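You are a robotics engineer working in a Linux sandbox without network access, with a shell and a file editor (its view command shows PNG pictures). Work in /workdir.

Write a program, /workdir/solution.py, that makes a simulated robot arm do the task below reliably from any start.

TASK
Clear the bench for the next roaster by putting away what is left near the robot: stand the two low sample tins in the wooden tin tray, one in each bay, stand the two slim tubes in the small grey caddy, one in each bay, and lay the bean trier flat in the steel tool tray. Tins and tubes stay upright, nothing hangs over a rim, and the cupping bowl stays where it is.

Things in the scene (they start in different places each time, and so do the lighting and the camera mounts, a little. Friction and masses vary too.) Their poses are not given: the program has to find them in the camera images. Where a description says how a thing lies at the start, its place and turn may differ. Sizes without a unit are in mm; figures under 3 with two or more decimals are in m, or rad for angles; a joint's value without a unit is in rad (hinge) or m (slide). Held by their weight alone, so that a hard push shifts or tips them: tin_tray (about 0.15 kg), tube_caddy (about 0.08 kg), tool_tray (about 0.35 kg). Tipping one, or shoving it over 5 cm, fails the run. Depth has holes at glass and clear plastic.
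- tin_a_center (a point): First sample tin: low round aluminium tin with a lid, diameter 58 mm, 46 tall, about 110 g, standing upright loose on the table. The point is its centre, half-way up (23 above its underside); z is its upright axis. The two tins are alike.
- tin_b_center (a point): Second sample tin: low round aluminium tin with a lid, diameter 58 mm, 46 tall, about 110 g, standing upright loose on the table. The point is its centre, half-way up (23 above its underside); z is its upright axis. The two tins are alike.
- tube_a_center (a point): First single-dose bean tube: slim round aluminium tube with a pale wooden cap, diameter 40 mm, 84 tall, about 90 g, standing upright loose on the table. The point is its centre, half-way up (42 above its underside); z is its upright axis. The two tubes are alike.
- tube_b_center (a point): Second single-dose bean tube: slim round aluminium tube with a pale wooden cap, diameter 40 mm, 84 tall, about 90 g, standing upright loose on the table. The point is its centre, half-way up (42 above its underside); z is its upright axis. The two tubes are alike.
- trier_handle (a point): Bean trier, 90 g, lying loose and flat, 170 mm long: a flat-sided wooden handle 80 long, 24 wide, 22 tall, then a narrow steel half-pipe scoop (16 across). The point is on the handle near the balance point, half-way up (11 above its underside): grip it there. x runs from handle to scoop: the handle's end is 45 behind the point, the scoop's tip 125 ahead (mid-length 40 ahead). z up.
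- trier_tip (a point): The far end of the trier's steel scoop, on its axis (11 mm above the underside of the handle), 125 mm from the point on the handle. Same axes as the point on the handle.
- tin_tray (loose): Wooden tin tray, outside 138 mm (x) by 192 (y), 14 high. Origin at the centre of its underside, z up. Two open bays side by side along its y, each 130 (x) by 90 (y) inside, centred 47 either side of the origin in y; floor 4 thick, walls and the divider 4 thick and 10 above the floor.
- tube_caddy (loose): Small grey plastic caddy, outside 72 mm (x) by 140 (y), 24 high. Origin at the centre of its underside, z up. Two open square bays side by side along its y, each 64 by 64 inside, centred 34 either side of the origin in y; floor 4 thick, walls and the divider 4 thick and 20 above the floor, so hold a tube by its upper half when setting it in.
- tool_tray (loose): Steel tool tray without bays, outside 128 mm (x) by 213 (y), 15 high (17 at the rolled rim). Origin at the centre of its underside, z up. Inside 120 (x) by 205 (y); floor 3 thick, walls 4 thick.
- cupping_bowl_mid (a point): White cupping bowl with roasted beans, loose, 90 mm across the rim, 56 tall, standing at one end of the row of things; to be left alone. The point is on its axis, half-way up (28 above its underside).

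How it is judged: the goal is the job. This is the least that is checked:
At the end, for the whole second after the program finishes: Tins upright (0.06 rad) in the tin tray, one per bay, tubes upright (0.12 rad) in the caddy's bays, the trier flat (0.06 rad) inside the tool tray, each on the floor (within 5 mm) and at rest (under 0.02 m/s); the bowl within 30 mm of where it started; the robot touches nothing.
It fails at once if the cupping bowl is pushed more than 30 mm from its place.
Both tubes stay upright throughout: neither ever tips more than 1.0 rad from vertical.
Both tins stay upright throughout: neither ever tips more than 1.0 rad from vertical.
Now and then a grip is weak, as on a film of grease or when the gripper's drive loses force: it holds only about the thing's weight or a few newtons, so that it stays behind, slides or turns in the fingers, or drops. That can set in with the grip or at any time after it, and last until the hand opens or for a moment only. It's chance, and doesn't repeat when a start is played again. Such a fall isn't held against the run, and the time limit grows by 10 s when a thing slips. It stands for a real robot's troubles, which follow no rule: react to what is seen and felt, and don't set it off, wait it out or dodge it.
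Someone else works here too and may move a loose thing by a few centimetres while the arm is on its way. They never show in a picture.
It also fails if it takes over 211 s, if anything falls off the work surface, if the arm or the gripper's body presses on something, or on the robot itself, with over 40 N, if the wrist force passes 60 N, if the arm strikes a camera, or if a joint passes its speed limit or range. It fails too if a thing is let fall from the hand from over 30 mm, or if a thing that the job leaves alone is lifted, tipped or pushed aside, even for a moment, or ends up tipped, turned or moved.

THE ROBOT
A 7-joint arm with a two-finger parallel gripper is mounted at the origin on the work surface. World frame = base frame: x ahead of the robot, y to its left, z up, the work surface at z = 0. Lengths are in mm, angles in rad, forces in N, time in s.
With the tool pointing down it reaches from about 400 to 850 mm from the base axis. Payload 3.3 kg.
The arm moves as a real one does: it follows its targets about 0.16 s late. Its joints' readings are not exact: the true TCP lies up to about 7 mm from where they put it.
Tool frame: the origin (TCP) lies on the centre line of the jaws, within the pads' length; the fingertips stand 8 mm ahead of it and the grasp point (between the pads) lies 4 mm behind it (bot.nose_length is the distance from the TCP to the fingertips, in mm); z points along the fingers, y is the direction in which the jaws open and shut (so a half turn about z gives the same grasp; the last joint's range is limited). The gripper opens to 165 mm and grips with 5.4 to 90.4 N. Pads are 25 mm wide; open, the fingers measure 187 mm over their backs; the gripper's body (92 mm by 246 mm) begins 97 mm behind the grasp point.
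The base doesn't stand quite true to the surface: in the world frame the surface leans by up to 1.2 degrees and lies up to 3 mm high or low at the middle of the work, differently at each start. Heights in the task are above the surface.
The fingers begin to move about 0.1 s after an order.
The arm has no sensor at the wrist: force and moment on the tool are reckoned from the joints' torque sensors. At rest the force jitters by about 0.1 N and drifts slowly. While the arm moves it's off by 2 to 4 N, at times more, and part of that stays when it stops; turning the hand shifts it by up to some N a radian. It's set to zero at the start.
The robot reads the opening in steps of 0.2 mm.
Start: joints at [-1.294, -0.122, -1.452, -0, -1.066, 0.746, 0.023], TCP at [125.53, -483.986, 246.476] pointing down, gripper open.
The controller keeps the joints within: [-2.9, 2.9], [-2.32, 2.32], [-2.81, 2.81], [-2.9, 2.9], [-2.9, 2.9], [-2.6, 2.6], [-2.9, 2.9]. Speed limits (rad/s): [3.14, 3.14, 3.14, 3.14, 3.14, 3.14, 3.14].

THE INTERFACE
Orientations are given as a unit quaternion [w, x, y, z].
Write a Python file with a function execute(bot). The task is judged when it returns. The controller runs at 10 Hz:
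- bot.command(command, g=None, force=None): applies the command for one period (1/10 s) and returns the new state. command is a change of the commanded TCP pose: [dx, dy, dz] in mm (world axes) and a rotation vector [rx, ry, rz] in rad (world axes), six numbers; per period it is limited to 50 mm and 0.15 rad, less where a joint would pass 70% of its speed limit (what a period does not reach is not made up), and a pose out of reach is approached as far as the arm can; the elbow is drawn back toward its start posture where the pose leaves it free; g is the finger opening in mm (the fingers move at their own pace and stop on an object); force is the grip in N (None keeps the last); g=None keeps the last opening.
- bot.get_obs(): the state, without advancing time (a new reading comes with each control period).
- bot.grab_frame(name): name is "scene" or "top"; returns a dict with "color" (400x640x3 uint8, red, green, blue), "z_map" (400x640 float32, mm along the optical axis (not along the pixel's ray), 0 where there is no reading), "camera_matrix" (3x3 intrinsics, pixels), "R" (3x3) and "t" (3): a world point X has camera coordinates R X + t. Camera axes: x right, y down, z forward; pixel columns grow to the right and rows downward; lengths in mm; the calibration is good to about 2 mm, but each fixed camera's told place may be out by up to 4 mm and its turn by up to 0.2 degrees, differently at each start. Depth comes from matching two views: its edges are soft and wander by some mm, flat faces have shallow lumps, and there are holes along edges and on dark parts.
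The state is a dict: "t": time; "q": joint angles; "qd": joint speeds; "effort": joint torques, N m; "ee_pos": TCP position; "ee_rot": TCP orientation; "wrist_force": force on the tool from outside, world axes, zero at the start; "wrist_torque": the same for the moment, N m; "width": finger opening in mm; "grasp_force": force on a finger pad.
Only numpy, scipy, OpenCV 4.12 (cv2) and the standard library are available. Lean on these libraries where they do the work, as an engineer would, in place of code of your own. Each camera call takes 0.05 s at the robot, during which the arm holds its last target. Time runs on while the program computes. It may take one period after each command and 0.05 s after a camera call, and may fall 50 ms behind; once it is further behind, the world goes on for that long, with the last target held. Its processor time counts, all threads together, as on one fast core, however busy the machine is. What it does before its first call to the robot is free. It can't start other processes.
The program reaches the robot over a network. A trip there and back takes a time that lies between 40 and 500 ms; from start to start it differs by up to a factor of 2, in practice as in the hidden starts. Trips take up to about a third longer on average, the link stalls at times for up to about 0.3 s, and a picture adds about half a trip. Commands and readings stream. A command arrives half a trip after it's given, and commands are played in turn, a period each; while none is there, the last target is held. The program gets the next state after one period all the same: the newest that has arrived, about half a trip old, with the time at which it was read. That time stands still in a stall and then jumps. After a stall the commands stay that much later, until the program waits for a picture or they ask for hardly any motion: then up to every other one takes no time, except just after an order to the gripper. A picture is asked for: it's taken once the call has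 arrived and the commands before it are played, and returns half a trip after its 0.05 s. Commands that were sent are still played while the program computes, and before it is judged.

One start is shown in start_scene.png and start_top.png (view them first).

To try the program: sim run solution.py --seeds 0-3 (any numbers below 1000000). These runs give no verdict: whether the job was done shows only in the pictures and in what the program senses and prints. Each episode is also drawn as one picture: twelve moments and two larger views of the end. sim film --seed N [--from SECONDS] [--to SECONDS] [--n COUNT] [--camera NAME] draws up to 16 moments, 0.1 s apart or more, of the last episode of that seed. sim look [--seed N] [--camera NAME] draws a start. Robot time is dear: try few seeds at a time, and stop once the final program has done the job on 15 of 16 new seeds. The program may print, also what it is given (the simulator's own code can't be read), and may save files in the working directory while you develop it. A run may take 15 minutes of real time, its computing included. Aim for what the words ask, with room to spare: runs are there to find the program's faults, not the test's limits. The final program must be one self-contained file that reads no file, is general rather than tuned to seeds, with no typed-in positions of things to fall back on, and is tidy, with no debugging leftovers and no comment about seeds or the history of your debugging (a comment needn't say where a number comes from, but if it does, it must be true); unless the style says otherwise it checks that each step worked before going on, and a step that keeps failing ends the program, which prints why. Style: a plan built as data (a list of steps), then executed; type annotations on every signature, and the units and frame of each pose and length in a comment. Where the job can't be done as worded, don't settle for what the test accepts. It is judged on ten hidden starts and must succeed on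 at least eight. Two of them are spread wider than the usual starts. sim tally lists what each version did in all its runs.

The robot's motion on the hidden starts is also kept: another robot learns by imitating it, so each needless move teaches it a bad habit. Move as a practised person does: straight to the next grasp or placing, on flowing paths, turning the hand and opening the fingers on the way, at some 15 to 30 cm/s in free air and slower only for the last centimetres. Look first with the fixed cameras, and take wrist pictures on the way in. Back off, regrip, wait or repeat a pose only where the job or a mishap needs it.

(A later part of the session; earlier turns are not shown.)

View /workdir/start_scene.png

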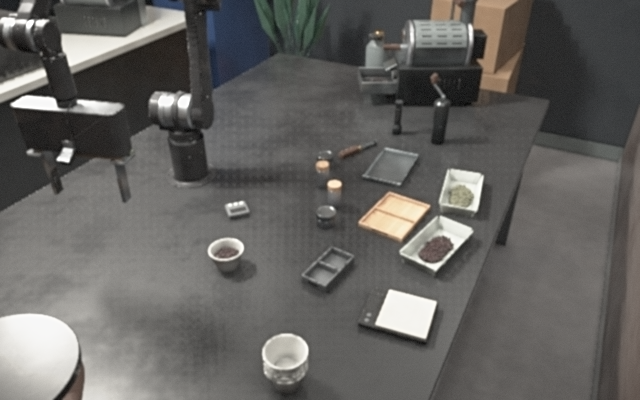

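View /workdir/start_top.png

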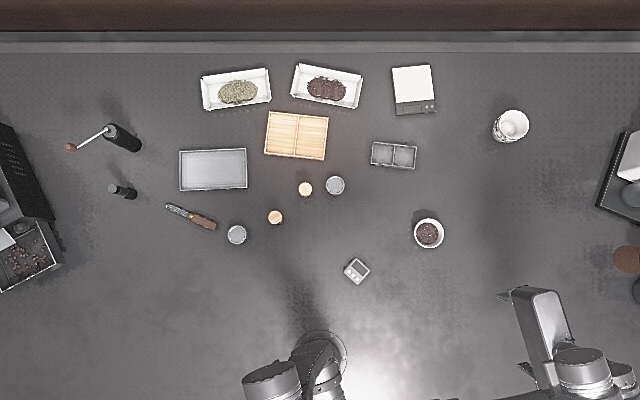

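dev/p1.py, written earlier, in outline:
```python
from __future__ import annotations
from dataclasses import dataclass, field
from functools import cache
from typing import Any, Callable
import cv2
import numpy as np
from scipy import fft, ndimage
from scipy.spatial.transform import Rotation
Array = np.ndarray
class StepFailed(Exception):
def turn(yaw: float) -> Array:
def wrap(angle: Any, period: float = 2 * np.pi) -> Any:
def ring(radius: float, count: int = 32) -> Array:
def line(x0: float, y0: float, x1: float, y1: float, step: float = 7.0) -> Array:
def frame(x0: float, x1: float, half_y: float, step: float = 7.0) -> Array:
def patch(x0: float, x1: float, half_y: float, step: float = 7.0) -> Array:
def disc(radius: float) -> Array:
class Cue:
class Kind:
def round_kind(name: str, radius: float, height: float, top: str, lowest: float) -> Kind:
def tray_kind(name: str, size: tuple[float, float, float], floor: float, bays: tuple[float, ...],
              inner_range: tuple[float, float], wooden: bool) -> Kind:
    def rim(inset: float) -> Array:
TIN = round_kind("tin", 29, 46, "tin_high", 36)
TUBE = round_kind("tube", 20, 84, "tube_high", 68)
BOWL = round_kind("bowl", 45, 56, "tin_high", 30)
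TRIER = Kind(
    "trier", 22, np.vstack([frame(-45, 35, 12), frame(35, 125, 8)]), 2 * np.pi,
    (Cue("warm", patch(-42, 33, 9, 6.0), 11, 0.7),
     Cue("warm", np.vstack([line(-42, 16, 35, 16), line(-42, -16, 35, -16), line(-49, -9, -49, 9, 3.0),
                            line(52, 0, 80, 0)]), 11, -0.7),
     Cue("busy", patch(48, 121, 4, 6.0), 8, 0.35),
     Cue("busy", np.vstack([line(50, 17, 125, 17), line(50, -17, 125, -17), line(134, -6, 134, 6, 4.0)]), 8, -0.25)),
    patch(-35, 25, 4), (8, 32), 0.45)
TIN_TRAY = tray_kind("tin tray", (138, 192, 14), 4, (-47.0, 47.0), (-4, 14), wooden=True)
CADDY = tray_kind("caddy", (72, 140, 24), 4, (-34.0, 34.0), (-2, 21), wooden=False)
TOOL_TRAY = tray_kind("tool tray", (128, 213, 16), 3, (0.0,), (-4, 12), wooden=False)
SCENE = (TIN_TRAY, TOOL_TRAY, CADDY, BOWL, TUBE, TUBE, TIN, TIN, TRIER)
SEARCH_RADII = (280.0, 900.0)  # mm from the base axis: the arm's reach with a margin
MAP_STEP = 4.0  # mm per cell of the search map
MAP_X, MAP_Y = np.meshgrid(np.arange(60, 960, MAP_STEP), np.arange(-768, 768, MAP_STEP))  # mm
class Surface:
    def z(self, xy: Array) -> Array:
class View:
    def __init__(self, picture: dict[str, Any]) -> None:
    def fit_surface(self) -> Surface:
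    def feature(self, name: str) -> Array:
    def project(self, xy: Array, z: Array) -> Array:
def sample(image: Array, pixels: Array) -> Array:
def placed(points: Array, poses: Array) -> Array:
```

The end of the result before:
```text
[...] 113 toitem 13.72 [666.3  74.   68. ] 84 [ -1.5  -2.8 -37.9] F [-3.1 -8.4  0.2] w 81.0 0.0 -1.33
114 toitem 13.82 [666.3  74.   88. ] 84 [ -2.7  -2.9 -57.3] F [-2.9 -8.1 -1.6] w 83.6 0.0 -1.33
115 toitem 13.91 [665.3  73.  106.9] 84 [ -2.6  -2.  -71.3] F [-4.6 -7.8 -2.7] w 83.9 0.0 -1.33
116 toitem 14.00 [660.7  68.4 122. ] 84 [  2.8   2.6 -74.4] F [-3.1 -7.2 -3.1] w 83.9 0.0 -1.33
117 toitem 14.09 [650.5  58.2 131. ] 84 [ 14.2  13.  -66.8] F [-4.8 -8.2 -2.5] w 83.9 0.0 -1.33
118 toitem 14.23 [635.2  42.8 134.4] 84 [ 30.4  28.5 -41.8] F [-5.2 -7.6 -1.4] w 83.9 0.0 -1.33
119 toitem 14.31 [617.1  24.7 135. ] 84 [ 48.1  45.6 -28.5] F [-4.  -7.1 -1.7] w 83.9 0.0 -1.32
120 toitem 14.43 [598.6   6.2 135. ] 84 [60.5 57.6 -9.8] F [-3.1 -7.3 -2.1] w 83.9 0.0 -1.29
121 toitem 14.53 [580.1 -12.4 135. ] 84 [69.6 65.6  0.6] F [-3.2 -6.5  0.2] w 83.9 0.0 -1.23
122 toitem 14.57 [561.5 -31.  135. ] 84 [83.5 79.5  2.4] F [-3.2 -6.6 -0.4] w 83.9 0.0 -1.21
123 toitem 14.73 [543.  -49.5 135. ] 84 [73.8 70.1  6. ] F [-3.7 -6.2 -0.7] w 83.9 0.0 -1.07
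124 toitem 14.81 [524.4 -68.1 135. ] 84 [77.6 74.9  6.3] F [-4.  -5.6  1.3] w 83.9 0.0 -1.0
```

```bash
cd /workdir/dev; cat > l2.py <<'E'
import pickle,sys,numpy as np,cv2
from p1 import *
d=pickle.load(open(f'../runs/{sys.argv[1]}.pkl','rb'))
L=d['log']
off=np.mean([o['ee_pos']-p[:3] for (tag,p,g,o),n in zip(L,L[1:]) if tag=='open' and n[0]!='open'],axis=0);print('off',off)
for (tag,p,g,o),n in zip(L,L[1:]):
    if tag!=n[0] and tag in('close','rest','open'): print(tag,(o['ee_pos']-p[:3]-off).round(1),o['wrist_force'].round(1),o['width'],round(o['grasp_force'],1))
v=View(d['pics'][-1][4]);s=Surface(v.surface.slope,np.array([550.,0]));F=Finder(v,s)
for name,p,yaw,b,y2 in d['tg']:
    k={'tin':TIN,'tube':TUBE,'trier':TRIER}[name]
    G=pose_grid(np.r_[b,p[2]+y2-yaw],24,3,0,1);q,sc=refine(lambda x:F.score(k,x,4),G[F.score(k,G,4).argmax()],k is TRIER)
    print(name,'err',(q[:2]-b-off[:2]).round(1),'yaws',round(yaw,2),round(y2,2),round(sc,2))
P=d['pics']
ims=[np.hstack([cv2.resize(p[3]['color'][90:340,170:530],None,fx=1.3,fy=1.3),cv2.resize(p[4]['color'][60:310,140:500],None,fx=1.3,fy=1.3)]) for p in P]
cv2.imwrite('../pics/a.png',np.vstack([np.hstack(ims[i:i+2]) for i in range(0,12,2)])[...,::-1])
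E
python3 l2.py 0
```

View /workdir/pics/a.png

```text
off [-0.91166765 -2.61384231  2.07560082]
close [0.1 0.  0.7] [-6.4 -2.6  2.7] 57.75 15.0
rest [ 0.9 -0.   2.7] [-4.5 -8.1  7.2] 57.75 15.0
open [ 0.  -0.1  0.2] [-2.8 -8.9  0.4] 77.924 0.0
close [ 0.2 -0.5  0.6] [-3.  -1.   5.7] 57.75 15.0
rest [ 0.5 -0.1  2.4] [-1.4 -0.1  8.1] 57.75 15.0
open [-0.  -0.1  0.2] [ 1.3 -0.6  1.9] 77.924 0.0
close [0.2 0.2 0.7] [-6.  -4.6  5. ] 39.732000000000006 15.0
rest [0.8 0.4 2.6] [-5.3 -9.4  7.1] 39.732000000000006 15.0
open [-0.1 -0.  -0. ] [-3.5 -8.5  0.3] 58.058 0.0
close [ 0.3 -0.4  0.7] [-5.7 -0.1  5.4] 39.732000000000006 15.0
rest [0.1 0.1 2.1] [ 1.  -1.   7.7] 39.732000000000006 15.0
open [ 0.2  0.2 -0.2] [ 1.1 -0.9  0.4] 58.058 0.0
close [ 0.1 -0.4  0.7] [-5.8 -4.1  4.1] 24.024 14.9
rest [ 1.5 -0.5  4.9] [-6.7 -7.6 15.7] 23.869999999999997 15.1
open [-0.1  0.1 -0.1] [-2.3 -9.1  0.2] 44.044 0.0
tin err [ 6.9 -0.4] yaws 0.19 1.45 0.64
tin err [ 8.2 11.1] yaws -0.62 -1.69 0.78
tube err [4.7 2.1] yaws 0.42 1.44 0.82
tube err [ 6.4 12.3] yaws -0.37 -1.7 0.88
trier err [10.6 -4.4] yaws 0.52 1.62 0.86
```

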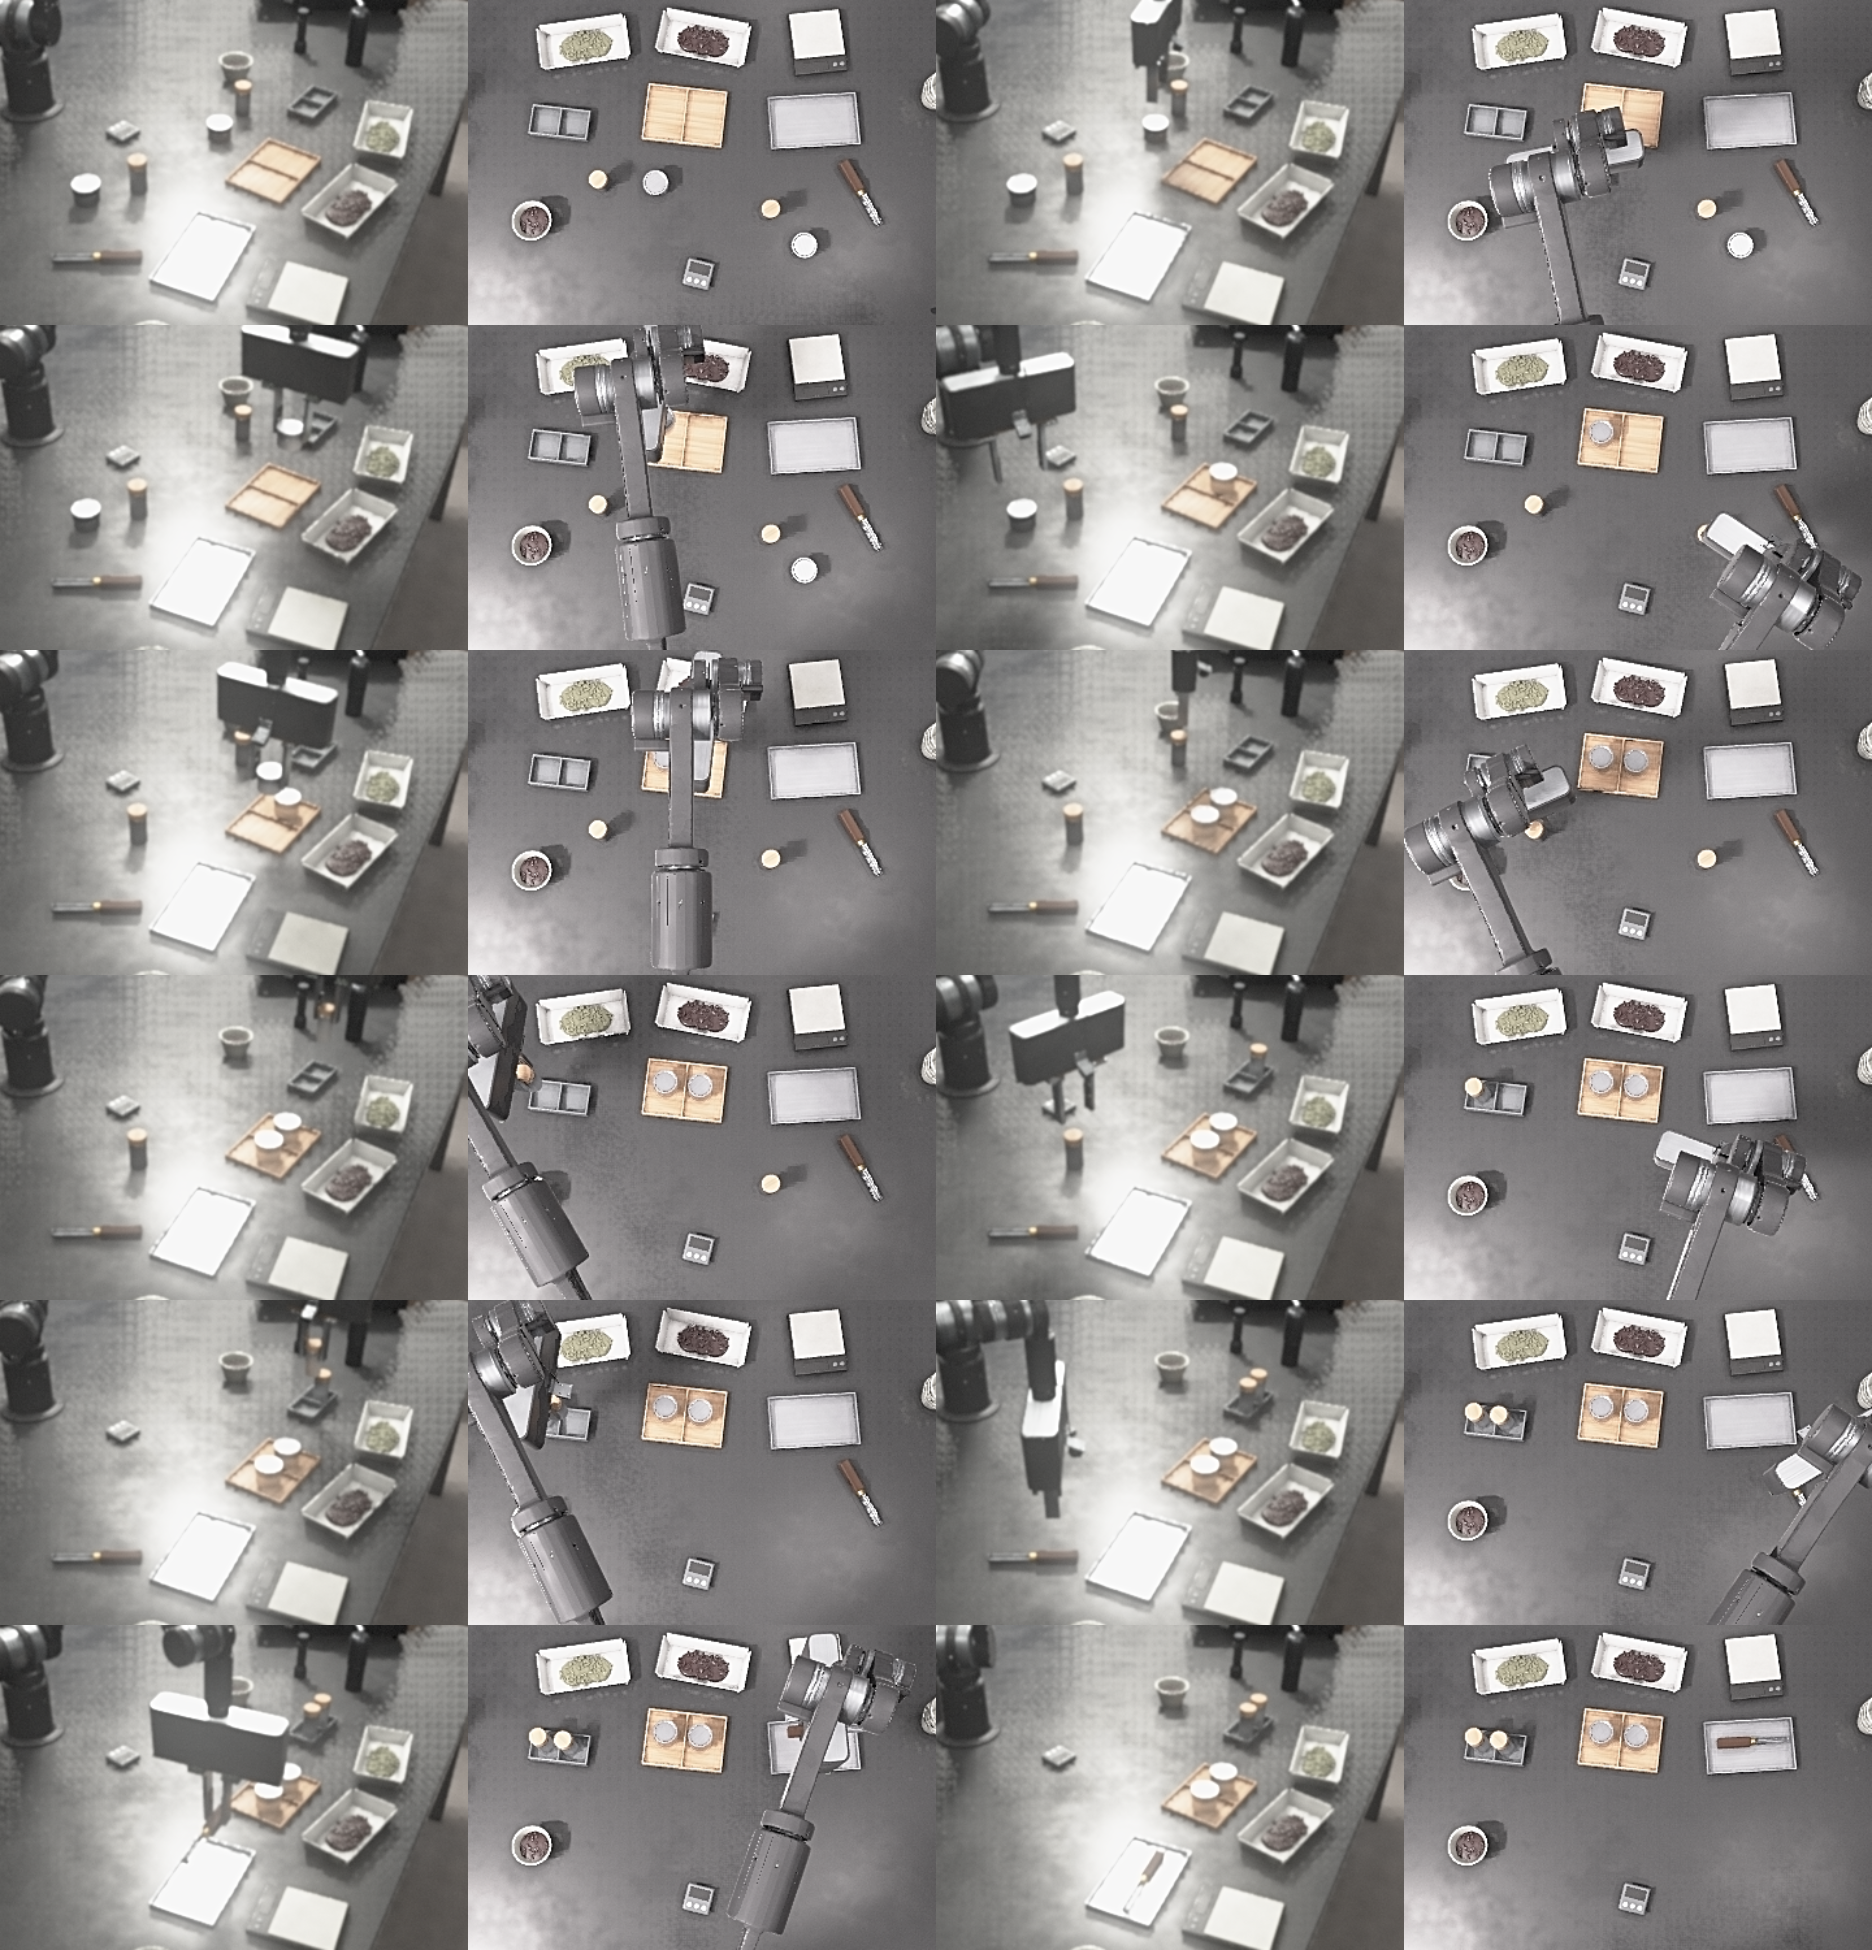

